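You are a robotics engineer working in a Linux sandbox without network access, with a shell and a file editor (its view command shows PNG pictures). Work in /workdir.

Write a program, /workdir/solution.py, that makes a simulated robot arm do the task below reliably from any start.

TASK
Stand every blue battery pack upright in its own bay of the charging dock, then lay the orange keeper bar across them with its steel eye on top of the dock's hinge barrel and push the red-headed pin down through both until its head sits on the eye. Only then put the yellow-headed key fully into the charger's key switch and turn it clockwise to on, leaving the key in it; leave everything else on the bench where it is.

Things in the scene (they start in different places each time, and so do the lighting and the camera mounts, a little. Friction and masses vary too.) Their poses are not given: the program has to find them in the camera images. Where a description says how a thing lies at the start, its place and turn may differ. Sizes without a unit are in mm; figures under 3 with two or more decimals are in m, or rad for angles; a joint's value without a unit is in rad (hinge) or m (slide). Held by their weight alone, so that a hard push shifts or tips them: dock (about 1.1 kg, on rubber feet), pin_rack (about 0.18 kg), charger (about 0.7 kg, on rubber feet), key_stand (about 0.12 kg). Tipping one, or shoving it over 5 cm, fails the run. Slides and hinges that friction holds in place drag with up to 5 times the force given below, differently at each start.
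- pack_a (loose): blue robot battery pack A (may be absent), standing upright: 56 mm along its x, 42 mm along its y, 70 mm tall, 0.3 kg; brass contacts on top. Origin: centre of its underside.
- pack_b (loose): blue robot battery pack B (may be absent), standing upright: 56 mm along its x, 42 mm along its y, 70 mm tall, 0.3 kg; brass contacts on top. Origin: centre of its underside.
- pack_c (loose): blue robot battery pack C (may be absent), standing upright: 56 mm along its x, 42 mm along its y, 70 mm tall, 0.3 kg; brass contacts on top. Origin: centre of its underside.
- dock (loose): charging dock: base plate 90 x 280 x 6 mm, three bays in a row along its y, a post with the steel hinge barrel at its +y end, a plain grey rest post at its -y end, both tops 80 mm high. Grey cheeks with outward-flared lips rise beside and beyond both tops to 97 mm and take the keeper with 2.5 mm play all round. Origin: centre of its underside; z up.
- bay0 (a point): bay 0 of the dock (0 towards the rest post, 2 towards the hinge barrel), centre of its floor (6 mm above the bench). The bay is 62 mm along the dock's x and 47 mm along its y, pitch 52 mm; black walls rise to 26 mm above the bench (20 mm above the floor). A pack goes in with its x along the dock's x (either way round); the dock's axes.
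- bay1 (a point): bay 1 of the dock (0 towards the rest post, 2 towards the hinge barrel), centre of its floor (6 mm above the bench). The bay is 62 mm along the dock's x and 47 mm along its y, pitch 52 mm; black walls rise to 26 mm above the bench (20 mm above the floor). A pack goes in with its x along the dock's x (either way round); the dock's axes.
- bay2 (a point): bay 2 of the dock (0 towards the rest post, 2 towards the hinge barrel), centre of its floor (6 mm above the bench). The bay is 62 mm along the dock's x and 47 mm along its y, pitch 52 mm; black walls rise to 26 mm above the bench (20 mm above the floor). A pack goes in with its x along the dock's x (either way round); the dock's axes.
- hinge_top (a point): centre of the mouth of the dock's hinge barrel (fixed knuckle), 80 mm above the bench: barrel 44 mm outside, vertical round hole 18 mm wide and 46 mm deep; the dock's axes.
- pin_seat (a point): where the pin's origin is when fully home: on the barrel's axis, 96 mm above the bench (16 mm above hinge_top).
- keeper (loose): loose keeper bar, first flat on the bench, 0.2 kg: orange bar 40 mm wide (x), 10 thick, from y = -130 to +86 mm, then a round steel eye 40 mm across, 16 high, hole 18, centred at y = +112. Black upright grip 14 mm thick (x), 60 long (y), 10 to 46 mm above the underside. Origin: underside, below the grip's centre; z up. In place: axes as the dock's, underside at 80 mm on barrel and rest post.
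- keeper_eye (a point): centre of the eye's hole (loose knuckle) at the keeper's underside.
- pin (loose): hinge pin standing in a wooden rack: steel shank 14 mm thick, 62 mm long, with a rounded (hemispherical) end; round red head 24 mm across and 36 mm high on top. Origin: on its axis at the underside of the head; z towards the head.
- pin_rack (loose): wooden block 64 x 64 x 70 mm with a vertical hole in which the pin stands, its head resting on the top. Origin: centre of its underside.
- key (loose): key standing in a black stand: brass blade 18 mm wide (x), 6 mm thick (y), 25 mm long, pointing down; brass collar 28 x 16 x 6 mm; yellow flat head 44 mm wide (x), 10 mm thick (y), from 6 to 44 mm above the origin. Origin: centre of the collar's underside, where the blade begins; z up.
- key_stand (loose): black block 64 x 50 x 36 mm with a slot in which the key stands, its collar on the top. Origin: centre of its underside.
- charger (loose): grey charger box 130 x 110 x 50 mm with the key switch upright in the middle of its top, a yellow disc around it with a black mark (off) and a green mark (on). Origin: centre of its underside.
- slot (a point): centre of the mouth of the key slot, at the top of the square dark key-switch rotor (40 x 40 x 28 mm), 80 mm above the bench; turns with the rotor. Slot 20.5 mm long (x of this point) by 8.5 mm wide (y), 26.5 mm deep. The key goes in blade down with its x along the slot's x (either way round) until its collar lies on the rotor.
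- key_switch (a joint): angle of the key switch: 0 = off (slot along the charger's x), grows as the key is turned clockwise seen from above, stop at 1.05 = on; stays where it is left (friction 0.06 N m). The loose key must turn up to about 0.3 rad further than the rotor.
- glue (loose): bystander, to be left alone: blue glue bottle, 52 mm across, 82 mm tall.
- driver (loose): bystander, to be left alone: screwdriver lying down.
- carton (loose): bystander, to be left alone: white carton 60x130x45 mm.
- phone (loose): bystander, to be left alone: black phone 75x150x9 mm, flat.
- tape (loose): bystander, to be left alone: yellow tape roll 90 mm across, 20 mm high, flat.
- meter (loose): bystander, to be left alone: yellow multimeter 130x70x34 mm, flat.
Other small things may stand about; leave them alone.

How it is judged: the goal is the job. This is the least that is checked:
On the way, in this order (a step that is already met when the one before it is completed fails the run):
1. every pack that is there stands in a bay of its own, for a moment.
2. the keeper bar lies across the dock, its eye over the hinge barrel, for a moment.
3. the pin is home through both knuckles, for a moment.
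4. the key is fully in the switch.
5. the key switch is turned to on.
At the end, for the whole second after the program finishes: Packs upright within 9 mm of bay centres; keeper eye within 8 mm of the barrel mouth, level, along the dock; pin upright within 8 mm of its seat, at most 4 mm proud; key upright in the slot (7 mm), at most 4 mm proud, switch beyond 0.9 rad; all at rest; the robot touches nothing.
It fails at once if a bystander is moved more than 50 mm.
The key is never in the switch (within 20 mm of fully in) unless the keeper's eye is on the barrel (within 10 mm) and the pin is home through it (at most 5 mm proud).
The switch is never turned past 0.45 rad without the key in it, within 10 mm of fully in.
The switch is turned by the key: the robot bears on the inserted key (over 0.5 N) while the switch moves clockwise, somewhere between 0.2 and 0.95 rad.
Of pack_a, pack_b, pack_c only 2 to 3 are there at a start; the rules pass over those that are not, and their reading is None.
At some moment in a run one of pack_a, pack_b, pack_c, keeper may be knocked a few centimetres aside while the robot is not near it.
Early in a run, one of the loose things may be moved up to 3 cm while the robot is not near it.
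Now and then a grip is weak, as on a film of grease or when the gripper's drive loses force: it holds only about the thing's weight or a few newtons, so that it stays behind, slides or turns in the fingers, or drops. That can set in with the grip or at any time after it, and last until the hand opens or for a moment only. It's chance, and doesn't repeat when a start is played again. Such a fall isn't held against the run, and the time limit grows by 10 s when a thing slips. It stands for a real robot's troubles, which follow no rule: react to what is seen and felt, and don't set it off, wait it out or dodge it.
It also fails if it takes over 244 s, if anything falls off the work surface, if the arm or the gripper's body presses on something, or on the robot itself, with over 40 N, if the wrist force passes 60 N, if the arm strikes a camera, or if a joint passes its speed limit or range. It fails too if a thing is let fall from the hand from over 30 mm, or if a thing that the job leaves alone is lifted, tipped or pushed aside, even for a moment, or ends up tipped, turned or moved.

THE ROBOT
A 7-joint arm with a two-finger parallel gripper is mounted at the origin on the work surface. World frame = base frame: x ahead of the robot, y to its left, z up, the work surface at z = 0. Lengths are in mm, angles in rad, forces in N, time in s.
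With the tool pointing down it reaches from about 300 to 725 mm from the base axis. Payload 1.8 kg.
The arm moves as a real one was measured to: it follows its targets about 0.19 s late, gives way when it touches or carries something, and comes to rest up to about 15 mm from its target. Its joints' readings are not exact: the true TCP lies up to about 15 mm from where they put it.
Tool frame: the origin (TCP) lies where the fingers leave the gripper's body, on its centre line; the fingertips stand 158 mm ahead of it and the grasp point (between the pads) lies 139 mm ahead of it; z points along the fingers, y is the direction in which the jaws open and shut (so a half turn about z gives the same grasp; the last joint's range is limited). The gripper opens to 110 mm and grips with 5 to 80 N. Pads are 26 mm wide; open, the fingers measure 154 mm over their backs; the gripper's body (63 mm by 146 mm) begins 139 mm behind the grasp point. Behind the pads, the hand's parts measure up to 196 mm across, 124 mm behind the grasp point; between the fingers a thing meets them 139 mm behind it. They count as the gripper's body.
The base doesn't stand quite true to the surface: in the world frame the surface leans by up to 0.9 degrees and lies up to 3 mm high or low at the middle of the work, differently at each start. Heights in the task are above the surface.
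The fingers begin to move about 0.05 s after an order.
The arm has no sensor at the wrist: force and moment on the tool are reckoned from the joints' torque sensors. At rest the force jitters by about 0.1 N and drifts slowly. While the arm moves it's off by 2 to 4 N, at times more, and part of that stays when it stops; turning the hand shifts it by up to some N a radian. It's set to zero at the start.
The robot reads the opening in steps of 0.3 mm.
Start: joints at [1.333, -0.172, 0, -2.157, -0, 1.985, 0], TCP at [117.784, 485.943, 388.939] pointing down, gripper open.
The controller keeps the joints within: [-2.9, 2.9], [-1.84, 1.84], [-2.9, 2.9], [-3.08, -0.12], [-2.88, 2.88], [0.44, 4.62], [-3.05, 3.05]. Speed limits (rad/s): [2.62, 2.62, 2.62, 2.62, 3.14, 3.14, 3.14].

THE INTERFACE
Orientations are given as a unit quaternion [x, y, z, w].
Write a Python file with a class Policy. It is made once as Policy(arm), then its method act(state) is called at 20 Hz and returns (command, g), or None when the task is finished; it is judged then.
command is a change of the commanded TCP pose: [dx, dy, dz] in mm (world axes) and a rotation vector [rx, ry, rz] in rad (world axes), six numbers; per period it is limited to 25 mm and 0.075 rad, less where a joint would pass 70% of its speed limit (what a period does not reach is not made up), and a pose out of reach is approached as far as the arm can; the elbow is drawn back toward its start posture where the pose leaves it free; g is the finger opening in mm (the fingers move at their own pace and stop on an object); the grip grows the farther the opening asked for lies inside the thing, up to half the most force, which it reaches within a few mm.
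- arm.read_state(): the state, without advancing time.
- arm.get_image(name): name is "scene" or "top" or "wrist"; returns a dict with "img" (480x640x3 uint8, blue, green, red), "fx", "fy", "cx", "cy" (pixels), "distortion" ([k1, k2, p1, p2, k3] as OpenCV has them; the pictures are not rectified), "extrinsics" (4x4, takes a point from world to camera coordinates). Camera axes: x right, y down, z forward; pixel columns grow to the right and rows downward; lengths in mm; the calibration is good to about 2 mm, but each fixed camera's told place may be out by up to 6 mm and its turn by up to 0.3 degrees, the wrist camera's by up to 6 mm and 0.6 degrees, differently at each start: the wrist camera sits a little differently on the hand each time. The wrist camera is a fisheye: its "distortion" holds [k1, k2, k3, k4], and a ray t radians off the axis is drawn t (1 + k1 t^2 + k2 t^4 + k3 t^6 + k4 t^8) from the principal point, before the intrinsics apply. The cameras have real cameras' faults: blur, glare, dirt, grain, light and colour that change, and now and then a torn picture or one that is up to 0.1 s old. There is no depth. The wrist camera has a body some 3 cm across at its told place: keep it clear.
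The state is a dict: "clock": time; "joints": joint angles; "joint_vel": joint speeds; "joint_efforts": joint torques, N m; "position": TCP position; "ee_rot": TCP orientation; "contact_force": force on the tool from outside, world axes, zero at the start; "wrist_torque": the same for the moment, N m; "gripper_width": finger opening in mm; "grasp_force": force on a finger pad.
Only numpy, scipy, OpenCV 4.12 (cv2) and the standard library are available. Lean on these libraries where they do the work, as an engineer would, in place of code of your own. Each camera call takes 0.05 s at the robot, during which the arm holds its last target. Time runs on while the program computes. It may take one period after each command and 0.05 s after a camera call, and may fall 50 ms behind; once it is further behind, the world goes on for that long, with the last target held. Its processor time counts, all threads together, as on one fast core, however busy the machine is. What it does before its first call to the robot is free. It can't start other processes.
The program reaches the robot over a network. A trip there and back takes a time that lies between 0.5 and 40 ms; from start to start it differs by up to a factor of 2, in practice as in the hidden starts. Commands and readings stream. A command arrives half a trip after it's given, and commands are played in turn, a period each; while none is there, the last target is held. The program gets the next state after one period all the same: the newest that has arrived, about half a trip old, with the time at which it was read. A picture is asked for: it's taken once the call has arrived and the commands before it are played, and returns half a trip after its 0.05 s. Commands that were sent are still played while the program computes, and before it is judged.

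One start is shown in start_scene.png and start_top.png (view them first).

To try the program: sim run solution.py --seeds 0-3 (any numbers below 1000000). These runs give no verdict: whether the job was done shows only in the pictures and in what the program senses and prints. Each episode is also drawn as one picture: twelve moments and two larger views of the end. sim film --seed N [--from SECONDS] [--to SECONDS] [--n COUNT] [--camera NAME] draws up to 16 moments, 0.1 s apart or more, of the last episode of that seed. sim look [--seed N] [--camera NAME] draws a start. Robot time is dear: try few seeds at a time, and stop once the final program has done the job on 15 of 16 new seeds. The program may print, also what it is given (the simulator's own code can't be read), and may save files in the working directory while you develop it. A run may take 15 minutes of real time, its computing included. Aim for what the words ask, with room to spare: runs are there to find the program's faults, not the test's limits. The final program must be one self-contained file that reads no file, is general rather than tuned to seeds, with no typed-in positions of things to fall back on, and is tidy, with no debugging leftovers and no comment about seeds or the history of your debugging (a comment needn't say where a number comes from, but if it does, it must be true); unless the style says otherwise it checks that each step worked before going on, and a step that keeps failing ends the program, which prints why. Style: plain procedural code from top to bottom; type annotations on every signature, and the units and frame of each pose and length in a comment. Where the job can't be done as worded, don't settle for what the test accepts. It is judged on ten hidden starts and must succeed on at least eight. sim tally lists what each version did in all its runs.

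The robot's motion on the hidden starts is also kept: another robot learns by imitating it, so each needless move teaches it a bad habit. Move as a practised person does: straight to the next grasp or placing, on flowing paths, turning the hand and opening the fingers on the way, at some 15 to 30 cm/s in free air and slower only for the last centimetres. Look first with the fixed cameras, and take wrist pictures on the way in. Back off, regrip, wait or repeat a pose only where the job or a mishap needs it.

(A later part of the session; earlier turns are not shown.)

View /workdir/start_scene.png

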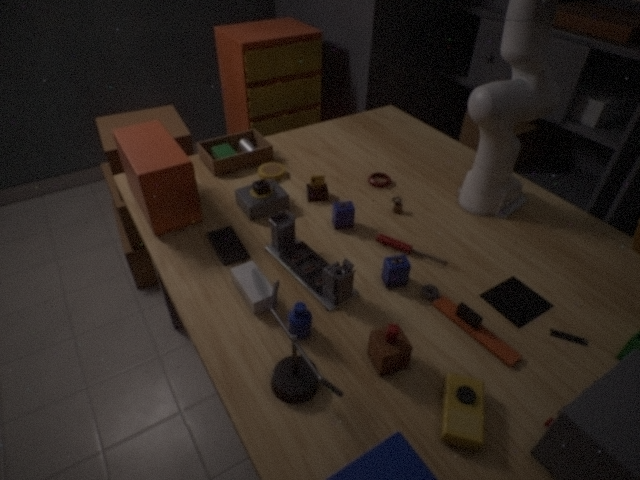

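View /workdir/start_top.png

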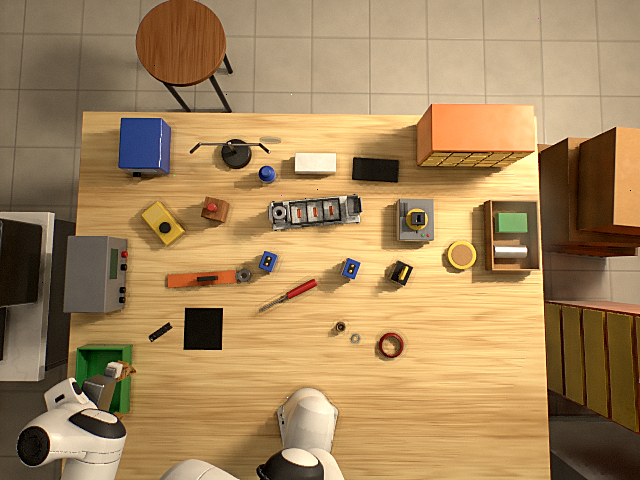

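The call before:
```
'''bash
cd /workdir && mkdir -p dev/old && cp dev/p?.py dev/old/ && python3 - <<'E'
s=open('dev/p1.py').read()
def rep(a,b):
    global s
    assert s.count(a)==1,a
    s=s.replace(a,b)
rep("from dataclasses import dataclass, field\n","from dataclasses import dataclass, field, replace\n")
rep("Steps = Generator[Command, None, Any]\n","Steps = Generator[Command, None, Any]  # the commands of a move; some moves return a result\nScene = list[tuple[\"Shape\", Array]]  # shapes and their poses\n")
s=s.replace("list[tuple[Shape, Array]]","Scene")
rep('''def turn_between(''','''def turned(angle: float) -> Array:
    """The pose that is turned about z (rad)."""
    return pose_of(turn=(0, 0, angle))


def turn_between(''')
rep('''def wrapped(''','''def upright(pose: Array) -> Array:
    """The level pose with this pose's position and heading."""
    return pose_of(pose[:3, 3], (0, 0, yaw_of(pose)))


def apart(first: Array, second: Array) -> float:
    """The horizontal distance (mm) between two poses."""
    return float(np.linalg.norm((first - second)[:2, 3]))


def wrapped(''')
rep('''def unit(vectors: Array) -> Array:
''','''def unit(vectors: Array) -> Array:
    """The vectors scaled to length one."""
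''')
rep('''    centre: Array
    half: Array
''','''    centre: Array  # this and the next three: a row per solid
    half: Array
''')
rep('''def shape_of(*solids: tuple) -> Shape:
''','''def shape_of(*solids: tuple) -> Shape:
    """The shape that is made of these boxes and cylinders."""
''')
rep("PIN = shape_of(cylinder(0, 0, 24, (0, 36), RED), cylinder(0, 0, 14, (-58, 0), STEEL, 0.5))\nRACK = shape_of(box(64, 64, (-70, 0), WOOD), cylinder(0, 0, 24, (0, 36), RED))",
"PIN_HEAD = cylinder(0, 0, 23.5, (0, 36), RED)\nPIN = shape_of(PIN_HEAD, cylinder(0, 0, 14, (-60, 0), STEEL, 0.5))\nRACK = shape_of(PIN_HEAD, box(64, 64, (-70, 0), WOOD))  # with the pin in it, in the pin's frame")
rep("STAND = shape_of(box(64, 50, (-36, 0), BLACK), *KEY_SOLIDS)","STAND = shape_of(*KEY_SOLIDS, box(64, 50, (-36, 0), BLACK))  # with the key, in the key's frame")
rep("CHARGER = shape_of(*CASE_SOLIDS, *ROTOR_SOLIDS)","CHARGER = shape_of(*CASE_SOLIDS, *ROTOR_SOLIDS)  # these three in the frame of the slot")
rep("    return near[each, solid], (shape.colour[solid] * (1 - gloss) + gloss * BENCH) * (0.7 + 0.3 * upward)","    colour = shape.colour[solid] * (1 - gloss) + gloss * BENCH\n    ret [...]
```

    robot.behind = difference(robot.hand @ TIP, nudged(tip, lag))
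    calm = 1 / (1 + (np.linalg.norm(lag * (1, 1, 0.3, 0, 0, 100)) / 10) ** 2)
    error = calm * firmness * robot.behind
    growth = INTEGRAL_GAIN * error - 0.3 * (1 - calm) * robot.trim
    robot.trim = np.clip(robot.trim + PERIOD * growth, -MOST_TRIM, MOST_TRIM)
    return robot.trim + 0.3 * error


def friction_correction(robot: Robot, motion: Array) -> Array:
    """What to add to the path (mm, rad) so that load and friction let this motion of TIP happen."""
    joints = robot.state["joints"]
    at_tip = jacobian_at(joints, apply(robot.hand, TIP[:3, 3]))
    at_flange = jacobian_at(joints, apply(robot.hand, FLANGE)) / np.repeat([1000, 1], 3)[:, None]
    inverse = np.linalg.pinv(at_tip)
    elbow = -(np.eye(7) - inverse @ at_tip)[2] * joints[2] * ELBOW_RETURN * PERIOD
    reversal = np.clip((inverse @ motion + elbow) / 0.003, -0.7, 0.7)
    robot.drive = np.clip(robot.drive + reversal, -1, 1)
    torque = FRICTION * robot.drive + STEADY_TORQUE + at_flange[2] * robot.load
    stiffness = np.diag(JOINT_SPRINGS) + at_flange.T * FLANGE_SPRINGS @ at_flange
    return at_tip @ np.linalg.solve(stiffness, torque)


def step(robot: Robot, velocity: Any, firmness: Any = 1.0) -> Steps:
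    """Advance the path a period, speeding up toward this velocity (mm/s, rad/s), and command it.

    `firmness`, 0 to 1 for all six axes or for each, is how hard the arm is held to the path.
    """
    change = velocity - robot.velocity
    for axes, most in ((np.s_[:2], 36), (np.s_[2:3], 40), (np.s_[3:], 0.2)):
        robot.velocity[axes] += change[axes] / max(1, np.linalg.norm(change[axes]) / most)
    lead = path_correction(robot, firmness)
    friction = friction_correction(robot, robot.velocity * PERIOD + lead - robot.lead)
    tip = nudged(robot.path @ TIP, robot.velocity * PERIOD)
    robot.path, robot.lead = tip @ np.linalg.inv(TIP), lead
    robot.trail.append((robot.state["clock"], tip))
    command = difference(robot.commanded, nudged(tip, lead + friction) @ np.linalg.inv(TIP))
    command /= max(1, np.linalg.norm(command[:3]) / 24, np.linalg.norm(command[3:]) / 0.072)
    robot.commanded = nudged(robot.commanded, command)
    yield command, robot.opening
    robot.hand = tcp_pose(robot.state)
    if robot.held and robot.state["gripper_width"] < robot.held_width - 4:
        name = let_go(robot).name
        raise Mishap(f"the {name} slipped out of the fingers")


def pause(robot: Robot, periods: int) -> Steps:
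    """Bring the path to rest for some periods."""
    for _ in range(periods):
        yield from step(robot, np.zeros(6), 0.0)


def relax(robot: Robot) -> None:
    """Restart the path from where the hand is, so that it stops pushing."""
    robot.path, robot.trail, robot.velocity = robot.hand.copy(), [], np.zeros(6)


def let_go(robot: Robot) -> Thing:
    """Order the fingers open, and count their thing among those on the bench, where it is now."""
    thing, robot.held, robot.load = robot.held, None, 0.0
    robot.opening = robot.held_width + 22
    thing.pose, thing.seen_from = robot.hand @ thing.pose, robot.hand
    thing.height = thing.pose[2, 3] - robot.bench_z
    robot.things.append(thing)
    return thing
E
cat > dev/p3.py <<'E'


# -------------------------------------------------------------------------------- looking

# Spreads (mm, rad) of a pose: from one look to the next, and in the fingers (tool frame).
TRACKED = np.array([4, 4, 4, 0.012, 0.012, 0.025])
SLIPPED = np.array([1.5, 0.7, 8, 0.005, 0.06, 0.005])
# Windows (x, y, half size along x, along y; mm) that together cover what the arm can reach.
REACH = [(470, y, 290, 195) for y in (-380, 0, 380)]
FINGERTIPS = 158.0  # mm, tool z


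def fixed_picture(robot: Robot, name: str) -> Picture:
    """A picture from the camera of this name, at its told pose."""
    shot = robot.arm.get_image(name)
    robot.state = robot.arm.read_state()
    robot.hand = tcp_pose(robot.state)
    return picture_of(shot, np.linalg.inv(shot["extrinsics"]))


def wrist_picture(robot: Robot) -> tuple[Picture, Array]:
    """A wrist picture and the TCP's pose when it was taken."""
    picture = fixed_picture(robot, "wrist")
    hand = picture.camera @ np.linalg.inv(robot.told_mount)
    picture.camera = hand @ robot.mount
    hide_hand(picture, hand, robot.state["gripper_width"])
    return picture, hand


def surroundings(robot: Robot, hand: Array, pose: Array, skip: Thing) -> Scene:
    """The other things near a pose and in the hand, which has its TCP at `hand`."""
    scene = [(thing.shape, thing.pose) for thing in robot.things if thing is not skip
             and np.linalg.norm(outline(thing.shape, thing.pose) - pose[:3, 3], axis=1).min() < 130]
    if robot.held and robot.held is not skip:
        scene.append((robot.held.shape, hand @ robot.held.pose))
    return scene


def is_vacant(robot: Robot, pose: Array, thing: Thing) -> bool:
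    """Whether no other thing of this thing's kind is known to stand at this pose."""
    return all(apart(other.pose, pose) > 30 for other in robot.things
               if other is not thing and other.name == thing.name)


def survey(picture: Picture, thing: Thing, windows: list, count: int) -> list[tuple[float, Array]]:
    """Places in the windows that look like the thing, best first: (score up to 2, pose).

    It is tried at its present height and tilt, turned up to half its period either way.
    """
    radius = radius_of(thing.shape, thing.pose)
    cell = 3 + radius / 20
    turns, stride = np.linspace(-thing.period / 2, thing.period / 2,
                                int(thing.period * radius / cell / 2.4), False, True)
    matches = []
    for x, y, *window in windows:
        centred = thing.pose.copy()
        centred[:2, 3] = x, y
        matches += search(picture, thing.shape, centred, window, turns, cell, count)
    matches = [match for match in matches if 260 < np.linalg.norm(match[1][:2, 3]) < 780]
    found, finer = [], stride * np.array([-0.4, 0, 0.4])
    spread = np.array([5, 5, 2, 0.003, 0.003, 0.1])
    for _, rough in sorted(matches, key=lambda match: -match[0])[:count]:
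        for score, pose in search(picture, thing.shape, rough, (cell, cell), finer, cell / 2):
            pose, _, share = fit(picture, thing.shape, pose, [], spread, 4)
            if all(apart(pose, other) > 30 for _, other in found):
                found.append((score + share, pose))
    return sorted(found, key=lambda match: -match[0])


def acquire(robot: Robot, thing: Thing, picture: Picture, hand: Array,
            thorough: bool) -> tuple[Array, Array, float]:
    """As `fit`, for a thing that may have been moved some centimetres since it was last seen."""
    others, spread = surroundings(robot, hand, thing.pose, thing), TRACKED * (1, 1, 2, 1, 1, 2)
    best = fit(picture, thing.shape, thing.pose, others, spread)
    masked = replace(picture, clear=picture.clear.copy())
    if robot.held:
        hide(masked, outline(robot.held.shape, hand @ robot.held.pose))
    if thorough:
        probe = replace(thing, period=min(thing.period, np.pi))
        matches = survey(masked, probe, [(*thing.pose[:2, 3], 80, 80)], 2)
    else:
        cell = 2 + radius_of(thing.shape, thing.pose) / 60
        matches = search(masked, thing.shape, thing.pose, (65, 65), np.zeros(1), cell, 2)
    starts = [pose for score, pose in matches if score > 0.45 and is_vacant(robot, pose, thing)]
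    if starts and (thorough or apart(starts[0], best[0]) > 3):
        return max(best, fit(picture, thing.shape, starts[0], others, spread), key=lambda f: f[2])
    return best


def share_offset(robot: Robot, thing: Thing, pose: Array) -> None:
    """Shift what only a fixed camera has seen by what the wrist camera finds such things off."""
    before = np.median(robot.offsets or [np.zeros(3)], axis=0)
    robot.offsets.append(np.clip(before + (pose - thing.pose)[:3, 3], -20, 20))
    for other in robot.things:
        if other.seen_from is None:
            other.pose[:3, 3] += np.median(robot.offsets, axis=0) - before


def track(robot: Robot, thing: Thing, picture: Picture, hand: Array, misses: int | None) -> bool:
    """Refine the thing's pose from a wrist picture; whether the picture showed it.

    `misses` counts the pictures that have failed to show it on this approach; None once one has.
    """
    if misses is None:
        others = surroundings(robot, hand, thing.pose, thing)
        pose, covariance, share = fit(picture, thing.shape, thing.pose, others, TRACKED)
    else:
        pose, covariance, share = acquire(robot, thing, picture, hand, misses % 2 == 1)
    debug('track', thing, picture, hand, thing.pose, pose, covariance, share)
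    is_new = thing.seen_from is None or apart(pose, thing.pose) > 10
    if share < (0.4 if is_new else 0.3) * (0.7 if thing.shape is DOCK else 1):
        return False
    if thing.seen_from is None:
        share_offset(robot, thing, pose)
    if is_new:
        thing.pose, thing.covariance = pose, np.diag(UNSEEN ** 2)
    else:
        # The joints' errors change with the arm's posture, and with them where the thing seems.
        moved = difference(thing.seen_from, hand)
        drift = 0.02 * np.linalg.norm(moved[:3]) + 2 * np.linalg.norm(moved[3:]) + 0.2
        thing.covariance = thing.covariance + np.diag(np.repeat([drift, drift / 250], 3) ** 2)
    # A picture may be a little old, which puts the thing off along the camera's motion.
    smear = 0.03 * jacobian_at(robot.state["joints"], pose[:3, 3]) @ robot.state["joint_vel"]
    noise = 3 * covariance + np.outer(smear, smear) + np.diag(np.repeat([0.3, 0.002], 3) ** 2)
    gain = thing.covariance @ np.linalg.inv(thing.covariance + noise)
    thing.pose = nudged(thing.pose, gain @ difference(thing.pose, pose))
    thing.covariance = (np.eye(6) - gain) @ thing.covariance
    thing.seen_from, robot.bench_z = hand, thing.pose[2, 3] - thing.height
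    return True


def track_held(robot: Robot, picture: Picture, hand: Array) -> None:
    """Take up the held thing's new pose if it has slid or turned in the fingers."""
    held, in_tool = robot.held, replace(picture, camera=robot.mount)
    others = [(shape, np.linalg.inv(hand) @ pose)
              for shape, pose in surroundings(robot, hand, hand @ held.pose, held)]
    pose, covariance, share = fit(in_tool, held.shape, held.pose, others, SLIPPED, 9)
    if share < 0.35:
        pads = pose_of((0, 0, FINGERTIPS - 13))
        for slide, swing in ((14, 0), (5, -0.2), (5, 0.2), (5, -0.4), (5, 0.4)):
            start = nudged(pads, (0, 0, slide, 0, swing, 0)) @ np.linalg.inv(pads) @ held.pose
            other = fit(in_tool, held.shape, start, others, SLIPPED * (2, 1, 1, 1, 2, 1), 9)
            if other[2] > share:
                pose, covariance, share = other
    debug('held', held, in_tool, hand, held.pose, pose, covariance, share)
    noticeable = np.maximum(3 * np.sqrt(np.diag(covariance)), (3, 3, 5, 0.1, 0.06, 0.1))
    if share > 0.45 and (np.abs(difference(held.pose, pose)) > noticeable).any():
        debug('note', 'slid', difference(held.pose, pose) * [1, 1, 1, 57, 57, 57], share)
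        held.pose = pose


def locate(robot: Robot, thing: Thing, picture: Picture, hand: Array, guesses: list) -> float:
    """Fit the thing near each of these poses, tipped if need be, and keep the pose that fits best.

    Returns the share of its edges that was found there.
    """
    best, middle = (0.0, thing.pose), pose_of(thing.shape.centre[0])
    angle = min(0.3, 20 / radius_of(thing.shape, np.eye(4)))
    for tilt in ((0, 0), (angle, 0), (-angle, 0), (0, angle), (0, -angle)):
        spread = np.array([5, 5, 8, *np.full(3, 0.3 * angle if any(tilt) else 0.03)])
        for guess in guesses:
            start = guess @ middle @ pose_of(turn=(*tilt, 0)) @ np.linalg.inv(middle)
            others = surroundings(robot, hand, guess, thing)
            pose, _, share = fit(picture, thing.shape, start, others, spread, 9)
            share = (share - 0.1 * any(tilt)) * shows_colour(picture, thing.shape, pose)
            best = max(best, (share, pose), key=lambda match: match[0])
        if best[0] > (0.35 if thing.shape in (PIN, KEY) else 0.5):
            break
    debug('note', 'locate', thing.name, best[0], difference(guesses[0], best[1]) * [1, 1, 1, 57, 57, 57])
    if best[0] > 0.25:
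        thing.pose, thing.seen_from = best[1], hand
        thing.height, thing.covariance = thing.pose[2, 3] - robot.bench_z, np.diag(UNSEEN ** 2)
    return best[0]


def hole_contrast(picture: Picture, dock: Array) -> float:
    """How much darker than a ring around it the barrel's hole is, if the dock has this pose."""
    angle = np.linspace(0, 2 * np.pi, 16, endpoint=False)
    circle = np.c_[np.cos(angle), np.sin(angle), 0 * angle]
    centres = np.array([[(x, HINGE_Y + y, 80)] for x in (-2, 0, 2) for y in (-2, 0, 2)])
    hole, ring = (sample(picture.image, project(picture, apply(dock, centres + radius * circle)))
                  for radius in (4, 15))
    return float((np.percentile(ring[..., 0], 25, axis=1) - hole[..., 0].mean(axis=1)).max())


def switch_angle(robot: Robot, charger: Thing, key: Thing) -> float | None:
    """The key switch's angle (rad) in a wrist picture, if that shows it."""
    picture, _ = wrist_picture(robot)
    over = [(KEY, key.pose)]
    case, _, _ = fit(picture, CASE, charger.pose, [(ROTOR, key.pose), *over],
                     np.array([5, 5, 4, 0.008, 0.008, 0.1]), 12)
    spread = np.array([0.7, 0.7, 0.7, 0.002, 0.002, 0.15])
    rotor, _, share = max((fit(picture, ROTOR, case @ turned(-angle), [(CASE, case), *over], spread, 5)
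                           for angle in (0.1, 0.45, 0.75, 1.05)), key=lambda result: result[2])
    debug('note', 'rotor', wrapped(yaw_of(case) - yaw_of(rotor)), share)
    return wrapped(yaw_of(case) - yaw_of(rotor)) if share > 0.3 else None


# --------------------------------------------------------------------------------- moving

CRUISE = 280.0  # mm/s
TURN_RATE = 1.25  # rad/s
TWIST_LIMIT = 2.85  # rad between the hand's heading and its bearing from the base
DOWN = pose_of(turn=(np.pi, 0, 0))  # the hand's axes when it points down at heading 0
UP = np.array([0, 0, 1.0, 0, 0, 0])  # velocity of 1 mm/s
FIRM = 20.0  # N on a pad; a grip with less is weak


def twist_of(hand: Array) -> float:
    """The hand's heading less its bearing from the base (rad): about minus the last joint."""
    x, y, _ = apply(hand, FLANGE)
    return wrapped(np.arctan2(hand[0, 1], -hand[1, 1]) - np.arctan2(y, x))


def heading_of(hand: Array) -> float:
    """The hand's heading (rad), with the whole turns that the last joint's range gives it."""
    x, y, _ = apply(hand, FLANGE)
    return twist_of(hand) + np.arctan2(y, x)


def skyline(robot: Robot, start: Array, end: Array, margin: float) -> float:
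    """The height (mm above the bench) of the tallest known thing within `margin` mm of a track."""
    line, top = np.linspace(start[:2], end[:2], 25), 0.0
    for thing in robot.things:
        corners = outline(thing.shape, thing.pose)
        near = np.linalg.norm(corners[:, None, :2] - line, axis=2).min(axis=1) < margin
        top = max([top, *(corners[near, 2] - thing.pose[2, 3] + thing.height)])
    return top


def pace(distance: float, top: float, braking: float = 500) -> float:
    """The signed speed, up to `top`, from which a signed distance is closed smoothly."""
    return np.sign(distance) * min(top, np.sqrt(2 * braking * abs(distance)), 5 * abs(distance))


def toward(robot: Robot, goal: Array) -> tuple[Array, Array]:
    """What the path has left to cover (mm, rad) to a pose of the TCP, and the velocity for it."""
    turn = np.array([0, 0, 0, 0, 0, heading_of(goal) - heading_of(robot.path)])
    left = difference(robot.path, nudged(goal, -turn)) + turn
    left[:3] = ((goal - robot.path) @ TIP)[:3, 3]
    angle, distance = np.linalg.norm(left[3:]), np.linalg.norm(left[:2])
    spin = pace(angle, TURN_RATE, 2.5) * unit(left[3:])
    if twist_of(robot.path) * np.sign(spin[2]) > TWIST_LIMIT + 0.05:
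        spin[2] = 0
    # A long turn sets the pace, so that the hand does not arrive early and wait for it.
    top = np.clip(1.3 * TURN_RATE * distance / max(angle, 1e-3), 110, CRUISE)
    return left, np.r_[pace(distance, top, 450) * unit(left[:2]), pace(left[2], 220), spin]


def height_over(robot: Robot, goal: Array) -> float:
    """How far (mm) the hand is above a pose of the TCP."""
    return float(((robot.hand - goal) @ TIP)[2, 3])


def lift(robot: Robot, rise: float) -> Steps:
    """Go straight up until the path has risen by this much (mm); it is still moving at the end."""
    top = robot.path[2, 3] + rise
    while robot.path[2, 3] < top:
        yield from step(robot, 150 * UP)


def climb(robot: Robot, goal: Array, least: float) -> Steps:
    """Rise clear of the things around, curving toward a pose of the TCP as soon as there is room.

    Returns the height at which to cross over, in mm above the goal and at least `least`.
    """
    points = outline(robot.held.shape, robot.held.pose) if robot.held else np.zeros((0, 3))
    points = np.vstack([points, [(x, y, FINGERTIPS) for x in (-13, 13) for y in (-60, 60)]])
    points = np.vstack([(points - TIP[:3, 3]) @ pose[:3, :3].T for pose in (robot.path, goal)])
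    base, radius = robot.bench_z - points[:, 2].min(), np.linalg.norm(points[:, :2], axis=1).max()
    start, end = (robot.path @ TIP)[:3, 3], (goal @ TIP)[:3, 3]
    crossing = max(base + max(skyline(robot, start, end, radius + 30), 82) + 20, end[2] + least)
    free = min(base + max(skyline(robot, start, start, radius + 10), 45), crossing - 22)
    is_far = np.linalg.norm(toward(robot, goal)[0] * (1, 1, 0, 50, 50, 50)) > 18
    while is_far and (height := (robot.path @ TIP)[2, 3]) < crossing - 6:
        velocity = toward(robot, goal)[1] * np.interp(height, (free, crossing), (0, 1))
        velocity[2] = pace(crossing + 6 - height, 220)
        yield from step(robot, velocity)
    return crossing - end[2]


def travel(robot: Robot, goal: Array) -> Steps:
    """Go to a pose of the TCP that is clear of the things."""
    yield from climb(robot, goal, 0)
    for _ in range(int(4 / PERIOD)):
        yield from step(robot, toward(robot, goal)[1])
        if np.linalg.norm(difference(robot.hand, goal) * (1, 1, 1, 100, 100, 100)) < 15:
            return


def in_view(robot: Robot, thing: Thing) -> bool:
    """Whether the wrist camera has the thing in front of it, beyond the fingers."""
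    x, y, z = apply(np.linalg.inv(robot.hand @ robot.mount), thing.pose[:3, 3])
    return z > 0 and abs(x) < 0.5 * z and -0.7 * z < y < 0.1 * z


def approach(robot: Robot, target: Thing | None, goal: Callable[[], Array], funnel: tuple,
             lever: float, speed: float, opening: float) -> Steps:
    """Cross over and come down toward `goal()`, a pose of the TCP, watching the target on the way.

    `funnel` pairs how well the hand must be lined up (mm) with how low it may then come (mm above
    the goal); its heading counts at a radius of `lever` mm. This ends at the funnel's first
    height, going down at `speed` mm/s, and returns the force reading there (N, world axes).
    """
    errors, heights = zip(*funnel)
    mouth = heights[0]
    crossing = yield from climb(robot, goal(), heights[-1] + 10)
    robot.opening = opening
    rest = first = robot.state["contact_force"]
    since_look, misses, seen, sure, waited = 5, 0, 0, target is None, 0.0
    for _ in range(int(12 / PERIOD)):
        aim = goal()
        left, velocity = toward(robot, aim)
        off = left + robot.behind
        miss = np.linalg.norm(off[:2]) + lever * abs(off[5]) + 30 * np.linalg.norm(left[3:5])
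        height = -left[2]
        waited += PERIOD * (height < mouth + 6)
        if sure and height < mouth + 4 and miss < errors[0] * (1 + waited):
            return rest
        floor = np.interp(miss, (*errors, 45), (*heights, crossing))
        if not sure:
            floor = max(floor, mouth + 12 if seen else heights[-1])
        elif floor < mouth + 1:
            floor -= 8
        most = np.interp(height - mouth, (0, 14, 70), (speed, speed + 10, 150))
        velocity[2] = -max(pace(height - floor, most), 0)
        if miss < errors[-1] and sure:  # joints that keep moving do not stick
            velocity[2] = min(velocity[2], -pace(height - mouth, 15))
        elif miss > 20 and height < floor - 8:
            velocity[2] = pace(floor - height, 120)
        debug('move', miss, height, height_over(robot, aim), off, seen + 10 * sure)
        yield from step(robot, velocity)

        force = robot.state["contact_force"]
        if force[2] - rest[2] > 9 or np.linalg.norm(force - first) > 22:
            raise Mishap("the hand ran into something")
        rest = rest + 0.25 * (force - rest)

        # A look from afar, one on arriving, and a last one from just above the mouth.
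        since_look += 1
        if sure or since_look < 5:
            continue
        distance = np.linalg.norm(left[:2])
        is_close = (apart(robot.hand @ TIP, aim @ TIP) < 10
                    and height_over(robot, aim) < mouth + 42)
        if is_close or distance < 25 and seen < 2 or (
                distance < 150 and not seen and in_view(robot, target)):
            picture, hand = wrist_picture(robot)
            if robot.held:
                track_held(robot, picture, hand)
            if track(robot, target, picture, hand, None if seen else misses):
                sure = seen > 0 and is_close and apart(goal() @ TIP, aim @ TIP) < 6
                seen += 1
            else:
                misses += distance < 25
            if misses > 4:
                raise Mishap(f"the {target.name} is not where it was")
            since_look = 0
    raise Mishap("the hand could not be lined up")


def press_home(robot: Robot, goal: Array, depth: float, rest: Array) -> Steps:
    """Push the held thing down to a pose of the TCP, `depth` mm below the mouth that takes it.

    The hand gives way sideways, and wriggles if the thing catches. Returns whether it was felt to
    bottom where it should; `rest` is the force reading (N, world axes) in free air.
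    """
    touched, firm, caught = False, 0, 0.0
    is_small = radius_of(robot.held.shape, robot.held.pose) < 50
    for _ in range(int(8 / PERIOD)):
        force, height = robot.state["contact_force"] - rest, height_over(robot, goal)
        touched, is_low = touched or force[2] > 3.5, height < 4.5
        firm = firm + 1 if force[2] > 4.5 and is_low else 0
        is_caught = force[2] > 3.5 and not is_low
        caught += PERIOD * is_caught
        if firm >= 3 or height < -10 or caught > 1.2:
            relax(robot)
            if height > depth / 2:
                raise Mishap(f"the {robot.held.name} caught {height:.0f} mm short of its place")
            return firm >= 3 and robot.state["grasp_force"] > FIRM
        left, velocity = toward(robot, goal)
        if touched:
            velocity[:2] = 4 * np.clip(np.linalg.norm(force[:2]) - 1, 0, 4) * unit(force[:2])
            if is_caught and caught > 0.25:
                phase = 2 * np.pi * caught / 0.8
                velocity[:2] += 18 * np.array([np.cos(phase), np.sin(phase)])
                velocity[5] += 0.25 * np.cos(phase) * is_small
        elif height > depth:
            rest = rest + 0.1 * force
        # Slow at the mouths and at the bottom, quicker between them in a deep hole.
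        speed = np.interp(-left[2], (0, 10, 36, 46), (32, 70, 70, 32)) if depth > 40 else 34
        push = 10 if height < depth / 2 else 6.5
        velocity[2] = -np.clip(8 * (push - force[2]), -20, speed)
        debug('move', caught, -left[2], height, left + robot.behind, int(touched))
        yield from step(robot, velocity, (1 - touched) * np.array([1, 1, 0.3, 1, 1, 1]))
    raise Mishap(f"the {robot.held.name} would not go down")


# ------------------------------------------------------------------- picking and placing

@dataclass(frozen=True)
class Part:
    """How a loose thing is handled. Lengths are in mm, in its own frame."""
    shape: Shape
    weight: float  # N
    width: float  # between the pads
    jaws: float  # rad, the hand's heading less the part's
    tips: float  # z to which the fingertips reach down
    top: float  # z of what the fingers pass on their way there
    pull: float  # how far it has to be drawn straight up out of its holder
    lever: float  # radius at which its heading matters in its place
    funnel: tuple  # for `approach` to its place; the first height is 3 above the mouth
    fallen: tuple  # poses, over a point of the bench, in which it may lie after a fall


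def lying(height: float, roll: float, slope: float = 0.0) -> Array:
    """The pose of a thing on its side: its origin's height (mm), turn about and slope of its z."""
    return pose_of((0, 0, height), (0, np.pi / 2 - slope, 0)) @ turned(roll)


PACK_PART = Part(PACK, 3.0, 56, np.pi / 2, 36, 71, 0, 30, ((1.5, 23), (6, 50), (9, 85)),
                 (lying(21, np.pi / 2), lying(28, 0)))
KEEPER_PART = Part(KEEPER, 2.0, 14, np.pi / 2, 16, 46, 0, 120, ((2.5, 20), (12, 35)),
                   (pose_of((0, 0, 85)),))
PIN_PART = Part(PIN, 1.0, 24, 0, 7, 36, 62, 0, ((2, 65), (12, 80)), (lying(12, 0, 0.07),))
KEY_PART = Part(KEY, 0.4, 10, 0, 12, 44, 25, 12, ((1, 28), (10, 42)),
                (lying(8.5, np.pi / 2, -0.07),))

# A thing on its side is taken by a hand that leans this far (rad) from the vertical, and stood up
# by leaning the rest of a right angle the other way.
LEAN = np.pi / 6


def hand_at(pose: Array, tips: float, turn: float) -> Array:
    """The TCP's pose with the fingertips at z = `tips` (mm) of a pose, turned (rad) about its z."""
    pose = pose @ pose_of((0, 0, tips))
    pose = upright(pose) if pose[2, 2] > np.cos(0.1) else pose
    return pose @ turned(turn) @ DOWN @ pose_of((0, 0, -FINGERTIPS))


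def easiest(robot: Robot, hands: list[Array], then: list[Array]) -> int:
    """Which of these poses of the TCP takes the least turning, there and on to its next pose."""
    now = heading_of(robot.path)
    return int(np.argmin([
        (heading_of(hand) - now) ** 2 + (heading_of(hand) - heading_of(after)) ** 2
        + 1e3 * (max(abs(twist_of(hand)), abs(twist_of(after))) > TWIST_LIMIT)
        for hand, after in zip(hands, then)]))


def grip(robot: Robot, target: Thing, goal: Callable[[], Array], width: float,
         depth: float) -> Steps:
    """Bring the fingers to `goal()`, `depth` mm down a thing `width` mm wide, and close them."""
    funnel = ((4, depth + 2), (12, depth + 22))
    rest = yield from approach(robot, target, goal, funnel, width / 2 + 10, 65, width + 22)
    aim = goal()
    for _ in range(int(3 / PERIOD)):
        velocity = toward(robot, aim)[1]
        velocity[2] = max(1.4 * velocity[2], -75)
        yield from step(robot, velocity)
        if height_over(robot, aim) < 4:
            break
        if robot.state["contact_force"][2] - rest[2] > 8:
            relax(robot)
            raise Mishap("the fingers came down on something")
    robot.opening = max(width - 10, 0)
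    for _ in range(12):
        yield from step(robot, toward(robot, aim)[1], float(robot.state["grasp_force"] < 1))
        if robot.state["grasp_force"] > 30:
            break
    robot.held_width = robot.state["gripper_width"]
    debug('grip', target, np.linalg.inv(robot.hand) @ target.pose, robot.held_width, robot.state["grasp_force"])
    if abs(robot.held_width - width + 1.5) > 4:
        robot.opening = width + 22
        raise Mishap(f"the fingers closed to {robot.held_width:.0f} mm instead of {width:.0f}")


def hold(robot: Robot, thing: Thing, part: Part, pose: Array) -> Thing:
    """Count the part that this thing is, or has in it, as held at a pose in the tool frame."""
    if thing.shape is part.shape:
        robot.things.remove(thing)
    robot.held, robot.load = replace(thing, shape=part.shape, pose=pose), part.weight
    return robot.held


def pick(robot: Robot, thing: Thing, part: Part, seat: Array) -> Steps:
    """Grip a standing part from above, as suits the pose it is bound for; returns it as held."""
    turns = part.jaws + np.arange(0, 2 * np.pi, np.pi / 12 if part is PIN_PART else np.pi)
    # All but the keeper can go in either way round, so the grip does not tie the hand's heading.
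    in_hand = turns if part is KEEPER_PART else np.full(len(turns), part.jaws)
    choice = easiest(robot, [hand_at(thing.pose, part.tips, turn) for turn in turns],
                     [hand_at(seat, part.tips, turn) for turn in in_hand])
    yield from grip(robot, thing, lambda: hand_at(thing.pose, part.tips, turns[choice]),
                    part.width, part.top - part.tips)
    # The pads have centred the part and squared it up.
    middle = pose_of((0, 0, part.tips + 12))
    position = (np.linalg.inv(robot.hand) @ thing.pose @ middle)[:3, 3] * (1, 0, 1)
    pose = pose_of(position) @ DOWN @ turned(-in_hand[choice]) @ np.linalg.inv(middle)
    return hold(robot, thing, part, pose)


def pick_fallen(robot: Robot, thing: Thing, part: Part) -> Steps:
    """Grip a part that lies on its side, with the hand leaning over its top; returns it as held."""
    roll = np.pi / 2 * round(np.arctan2(-thing.pose[2, 1], -thing.pose[2, 0]) / (np.pi / 2))
    thick, wide, _ = np.abs(part.shape.half[0] @ turned(roll)[:3, :3])  # mm, half of each
    beyond = min(14, (thick - PAD_HALF * np.sin(LEAN)) / np.cos(LEAN))  # mm, tips past its middle
    hand = (pose_of((0, 0, part.shape.centre[0, 2] + 4), (0, 0, roll))
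            @ pose_of(turn=(0, LEAN - np.pi / 2, 0)) @ DOWN @ pose_of((0, 0, beyond - FINGERTIPS)))

    def goal() -> Array:
        """The TCP's pose for the grip, as nearly as the last joint's range allows."""
        tip, twist = thing.pose @ hand @ TIP, twist_of(thing.pose @ hand)
        excess = twist - np.clip(twist, -TWIST_LIMIT, TWIST_LIMIT)
        return nudged(tip, (0, 0, 0, 0, 0, -excess)) @ np.linalg.inv(TIP)

    yield from grip(robot, thing, goal, 2 * wide, 2 * thick + 2)
    pose = np.linalg.inv(hand)
    pose[:3, 3] += difference(pose, np.linalg.inv(robot.hand) @ thing.pose)[:3] * (1, 0, 1)
    return hold(robot, thing, part, pose)


def draw_out(robot: Robot, part: Part) -> Steps:
    """Lift the held part out of its holder; let go again if the grip is weak while it is low."""
    start = robot.hand[2, 3]
    while robot.path[2, 3] < start + max(part.pull, 38):
        if robot.state["grasp_force"] < FIRM and robot.hand[2, 3] < start + 8:
            name = let_go(robot).name
            raise Mishap(f"the grip on the {name} went weak")
        yield from step(robot, 150 * UP)


def place(robot: Robot, part: Part, target: Thing, seat: Array, aside: Any) -> Steps:
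    """Put the held part into its seat, a pose in the target's frame; whether it was felt to bottom.

    It is aimed `aside` (mm, target's frame) of where the pictures put the seat.
    """
    def goal() -> Array:
        """The TCP's pose with the part in its seat."""
        return upright(target.pose @ pose_of(aside) @ seat) @ np.linalg.inv(robot.held.pose)

    rest = yield from approach(robot, target, goal, part.funnel, part.lever, 32, robot.opening)
    felt = yield from press_home(robot, goal(), part.funnel[0][1] - 3, rest)
    debug('placed', robot.held, felt, height_over(robot, goal()))
    return felt


def stand_up(robot: Robot, spot: Array) -> Steps:
    """Stand the held thing on the bench at this pose's place, leaning the hand where it is free."""
    hands = [upright(spot) @ turned(turn) @ np.linalg.inv(robot.held.pose)
             for turn in np.arange(0, 2 * np.pi, np.pi / 6)]
    costs = [skyline(robot, hand[:3, 3], apply(hand, FLANGE), 100) / 20
             + (np.linalg.norm(apply(hand, FLANGE)[:2]) - 450) ** 2 / 5000
             + abs(heading_of(hand) - heading_of(robot.path)) + 1e3 * (abs(twist_of(hand)) > 2.2)
             for hand in hands]
    goal = hands[int(np.argmin(costs))]
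    rest = yield from approach(robot, None, lambda: goal, ((5, 23), (12, 60)), 0, 32, robot.opening)
    yield from press_home(robot, goal, 36, rest)


def release(robot: Robot) -> Steps:
    """Ease off and open the fingers."""
    yield from pause(robot, 2)
    let_go(robot)
    yield from pause(robot, 2)


def sits_at(thing: Thing, seat: Array) -> bool:
    """Whether the thing's pose is that of one standing in a seat at this pose."""
    return bool(apart(thing.pose, seat) < 7 and (thing.pose - seat)[2, 3] < 7
                and thing.pose[2, 2] > np.cos(0.12))


def is_seated(robot: Robot, thing: Thing, seat: Array, felt: bool) -> bool:
    """Whether a thing just let go of is in the seat at this pose, by a picture or else as felt."""
    share = locate(robot, thing, *wrist_picture(robot), [thing.pose])
    return sits_at(thing, seat) if share > (0.45 if felt else 0.25) else felt


def find_again(robot: Robot, thing: Thing, part: Part, home: Thing, guesses: list) -> Steps:
    """Look for a part that is not in the hand: at the guessed poses, then around, then all over.

    `home` is the part as it was found at first, with its holder. Returns what to pick next.
    """
    yield from pause(robot, 4)
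    last = thing.pose
    guesses = [pose for pose in guesses if apart(pose, last) < 25]
    if guesses and locate(robot, thing, *wrist_picture(robot), guesses) > 0.3:
        if home.shape is part.shape or not sits_at(thing, home.pose):
            return thing
        robot.things.remove(thing)
        return home
    if thing.shape is part.shape:
        robot.things.remove(thing)
    probes = [replace(home, pose=pose_of((0, 0, robot.bench_z + home.height)))]
    probes += [Thing(home.name, part.shape, pose[2, 3], 2 * np.pi, nudged(pose, robot.bench_z * UP))
               for pose in part.fallen]
    above = pose_of((*last[:2, 3], robot.bench_z), (0, 0, heading_of(robot.path)))
    for back in (30, 120):
        yield from travel(robot, hand_at(above @ pose_of((-back, 0, 0)), 170, 0))
        robot.opening = 110
        yield from pause(robot, 6)
        close, hand = wrist_picture(robot)
        for picture, windows in ((close, [(*last[:2, 3], 170, 170)]),
                                 (fixed_picture(robot, "top"), REACH)):
            # A holder looks much the same without its part, so it counts for less.
            matches = [(score - 0.3 * (probe.shape is not part.shape), probe, pose)
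                       for probe in probes for score, pose in survey(picture, probe, windows, 3)
                       if shows_colour(picture, probe.shape, pose) and is_vacant(robot, pose, home)]
            debug('note', 'matches', [(round(m[0], 2), probes.index(m[1]), m[2][:3, 3].round().tolist()) for m in matches])
            score, probe, pose = max(matches, key=lambda match: match[0], default=(0, home, last))
            if score > 1:
                thing = replace(probe, pose=pose) if probe.shape is part.shape else home
                thing.pose, thing.seen_from = pose, hand
                if thing is not home:
                    robot.things.append(thing)
                if thing is not home and picture is close:
                    locate(robot, thing, close, hand, [pose, nudged(pose, 20 * UP)])
                return thing
    raise Failure(f"the {home.name} cannot be found")


# -------------------------------------------------------------------------------- the job

# Where to aim beside a seat (mm, its owner's frame) after so many failures to get into it.
SHIFTS = ((0, 0, 0), (0, 0, 0), (2, 0, 0), (0, 2, 0), (-2, 0, 0), (0, -2, 0))
TRIES = 9


def report(robot: Robot, mishap: Mishap) -> None:
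    """Print what went wrong, and when."""
    print(f"{robot.state['clock']:.1f} s: {mishap}.")


def install(robot: Robot, home: Thing, part: Part, target: Thing, seat: Array) -> Steps:
    """Move a part from `home` to its seat, a pose in the target's frame, and return it.

    A key that is felt to go fully into its seat stays in the hand.
    """
    thing, guesses, trouble, placings = home, [], None, 0
    for _ in range(TRIES):
        try:
            if trouble and robot.held:
                yield from lift(robot, 25)
            elif trouble:
                thing = yield from find_again(robot, thing, part, home, guesses)
                if sits_at(thing, target.pose @ seat):
                    return thing
            if not robot.held:
                guesses, taken = [], thing
                if thing.pose[2, 2] > 0.7:
                    thing = yield from pick(robot, thing, part, target.pose @ seat)
                else:
                    thing = yield from pick_fallen(robot, thing, part)
                guesses, placings = [taken.pose], 0
                yield from draw_out(robot, part)
            is_leaning = thing.pose[2, 2] > -0.7
            if is_leaning and part is PACK_PART:  # the bays leave no room for a leaning hand
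                yield from stand_up(robot, home.pose)
                yield from release(robot)
                guesses = [thing.pose]
                continue
            guesses = [taken.pose, target.pose @ seat,
                       nudged(target.pose @ seat, min(part.funnel[0][1] - 5, 46) * UP)]
            placings += 1
            felt = yield from place(robot, part, target, seat, SHIFTS[(placings - 1) % len(SHIFTS)])
            if part is KEY_PART and felt and not is_leaning:
                return thing
            yield from release(robot)
            if is_seated(robot, thing, target.pose @ seat, felt):
                return thing
            raise Mishap(f"the {thing.name} is not properly in its place")
        except Mishap as mishap:
            report(robot, mishap)
            trouble = mishap
    raise Failure(f"the {home.name} could not be put in its place; at the last try {trouble}")


def turn_key(robot: Robot, off: Array) -> Steps:
    """Turn the held key clockwise to its stop; `off` is its pose at off. Whether that was felt."""
    torques, angle = [], 0.0
    zero = heading_of(robot.hand) + wrapped(yaw_of(off) - heading_of(robot.hand) - 0.6, np.pi) + 0.6
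    for _ in range(int(5 / PERIOD)):
        velocity = -20 * UP * (len(torques) < 5)
        velocity[5] = -np.interp(zero - heading_of(robot.path), (0.95, 1.25, 1.42), (0.95, 0.35, 0))
        yield from step(robot, velocity, 0.0)
        angle = zero - heading_of(robot.hand)
        torques.append(robot.state["wrist_torque"][2])
        if angle > 1.34 or angle > 1.1 and torques[-1] - min(torques[-6:]) > 0.15:
            break
    debug('note', 'turned', angle, np.array(torques[-12:]) * 100)
    relax(robot)
    return 1.1 < angle <= 1.34 and robot.state["grasp_force"] > FIRM


def switch_on(robot: Robot, key: Thing, charger: Thing, seat: Array) -> Steps:
    """Turn the key, which is in its seat (a pose, charger's frame), to on and let go of it."""
    charger.shape, angle = CASE, 0.0
    for _ in range(4):
        felt = False
        try:
            if not robot.held:
                there = seat @ turned(-angle - 0.15 * (angle > 0.1))
                yield from grip(robot, charger,
                                lambda: hand_at(charger.pose @ there, KEY_PART.tips, 0),
                                KEY_PART.width, KEY_PART.top - KEY_PART.tips)
                key = hold(robot, key, KEY_PART, np.linalg.inv(robot.hand) @ charger.pose @ there)
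            felt = yield from turn_key(robot, charger.pose @ seat)
            yield from release(robot)
        except Mishap as mishap:
            report(robot, mishap)
            yield from lift(robot, 20)
        seen = switch_angle(robot, charger, key)
        if felt if seen is None else seen > 0.97:
            return
        angle = angle if seen is None else seen
        report(robot, Mishap("the switch is not on yet"))
    raise Failure("the switch could not be turned on")


def calibrate_wrist(robot: Robot) -> None:
    """Find how the wrist camera sits on the hand, which has to be at rest."""
    for _ in range(4):
        shot = robot.arm.get_image("wrist")
        robot.told_mount = np.linalg.inv(shot["extrinsics"] @ robot.hand)
        robot.mount, share = wrist_mount(shot, robot.told_mount, robot.state["gripper_width"])
        debug('note', 'fingers', share)
        if share > 0.3:
            return
    raise Failure("the wrist camera does not show the fingers")


def find(robot: Robot, pictures: tuple, name: str, shape: Shape, height: float,
         period: float) -> Thing:
    """Find a thing in the first of the pictures that shows it well; the rest as for `Thing`."""
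    thing, score = Thing(name, shape, height, period, pose_of((0, 0, height))), 0.0
    for picture in pictures:
        for match, pose in survey(picture, replace(thing, pose=pose_of((0, 0, height))), REACH, 3):
            if match > score and all(apart(pose, other.pose) > 40 for other in robot.things):
                score, thing.pose = match, pose
        if score > 0.95:
            break
    debug('found', thing, score)
    if score < 0.75:
        raise Failure(f"the {name} cannot be found")
    robot.things.append(thing)
    return thing


def find_packs(robot: Robot, top: Picture, scene: Picture) -> list[Thing]:
    """Find the packs in the top picture, and in the other if glare may have hidden one."""
    packs, has_glare = [], np.mean(top.image[..., 0] > 188) > 0.05
    for picture, least in ((top, 1.15), (scene, 0.68)):
        for score, pose in survey(picture, Thing("pack", PACK, 0, np.pi), REACH, 4):
            is_new = all(apart(pose, other.pose) > 40 for other in robot.things)
            if score > least and is_new and len(packs) < len(BAY_Y):
                packs.append(Thing("pack", PACK, 0, np.pi, pose))
                robot.things.append(packs[-1])
                debug('found', packs[-1], score)
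        if len(packs) >= (3 if has_glare else 2):
            break
    if len(packs) < 2:
        raise Failure("fewer than two packs can be found")
    return packs


def handier(target: Thing, seat: Array, turn: float, most: float) -> Array:
    """A seat (pose, target's frame), half turned if a hand at `turn` to it twists over `most`."""
    return seat @ turned(np.pi * (abs(twist_of(hand_at(target.pose @ seat, 0, turn))) > most))


def job(robot: Robot) -> Steps:
    """The whole task. Heights and seats are in mm, in the frame of the dock or the slot."""
    calibrate_wrist(robot)
    pictures = fixed_picture(robot, "top"), fixed_picture(robot, "scene")
    dock = find(robot, pictures, "dock", DOCK, 0, 2 * np.pi)
    dock.pose = max(dock.pose, dock.pose @ turned(np.pi),
                    key=lambda pose: hole_contrast(pictures[0], pose))
    charger = find(robot, pictures, "charger", CHARGER, 80, 2 * np.pi)
    keeper = find(robot, pictures, "keeper", KEEPER, 0, 2 * np.pi)
    packs = find_packs(robot, *pictures)
    key = find(robot, pictures, "key", STAND, 36, np.pi)
    pin = find(robot, pictures, "pin", RACK, 70, np.pi / 2)

    for y in BAY_Y[:len(packs)]:
        pack = min(packs, key=lambda pack: apart(pack.pose, robot.hand))
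        packs.remove(pack)
        bay = handier(dock, pose_of((0, y, 6)), PACK_PART.jaws, 2.4)
        yield from install(robot, pack, PACK_PART, dock, bay)
    yield from install(robot, keeper, KEEPER_PART, dock, pose_of((0, 0, 80)))
    yield from install(robot, pin, PIN_PART, dock, handier(dock, pose_of((0, HINGE_Y, 96)), 0, 2.0))
    slot = handier(charger, np.eye(4), -0.65, np.pi / 2)
    key = yield from install(robot, key, KEY_PART, charger, slot)
    yield from switch_on(robot, key, charger, slot)
    yield from lift(robot, 45)
    yield from pause(robot, 8)
    print(f"{robot.state['clock']:.1f} s: done.")


class Policy:
    """Hands out the job's commands, one for each state."""

    def __init__(self, arm: Any) -> None:
        self.arm, self.robot, self.steps = arm, None, None

    def act(self, state: dict) -> Command | None:
        """The next command, or None when the job is done or cannot go on."""
        if self.robot is None:
            hand = tcp_pose(state)
            self.robot = Robot(self.arm, state, hand, hand.copy(), hand.copy(),
                               state["gripper_width"])
            self.steps = job(self.robot)
        self.robot.state = state
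        try:
            return next(self.steps, None)
        except Failure as failure:
            print(f"Stopped: {failure}.")
            return None
E
sed -i 's/^@dataclass\nclass Shape/X/' dev/p1.py
python3 - <<'E'
s=open('/workdir/dev/p1.py').read()
s=s.replace("@dataclass\nclass Shape:","@dataclass(eq=False)\nclass Shape:")
open('/workdir/dev/p1.py','w').write(s)
E
cat > dev/mk.sh <<'E'
cd /workdir; cat dev/p1.py dev/p2.py dev/p3.py > dev/sol.py; cat dev/sol.py dev/dbg.py > dev/run.py
grep -v '^ *debug(' dev/sol.py > dev/clean.py; awk 'length>100{print FILENAME": "FNR": "length}' dev/clean.py; python3 -c "import sys; sys.path.insert(0,'dev'); import clean"
E
sh dev/mk.sh; wc -l dev/clean.py
```

```text
dev/clean.py: 872: 103
1485 dev/clean.py
```

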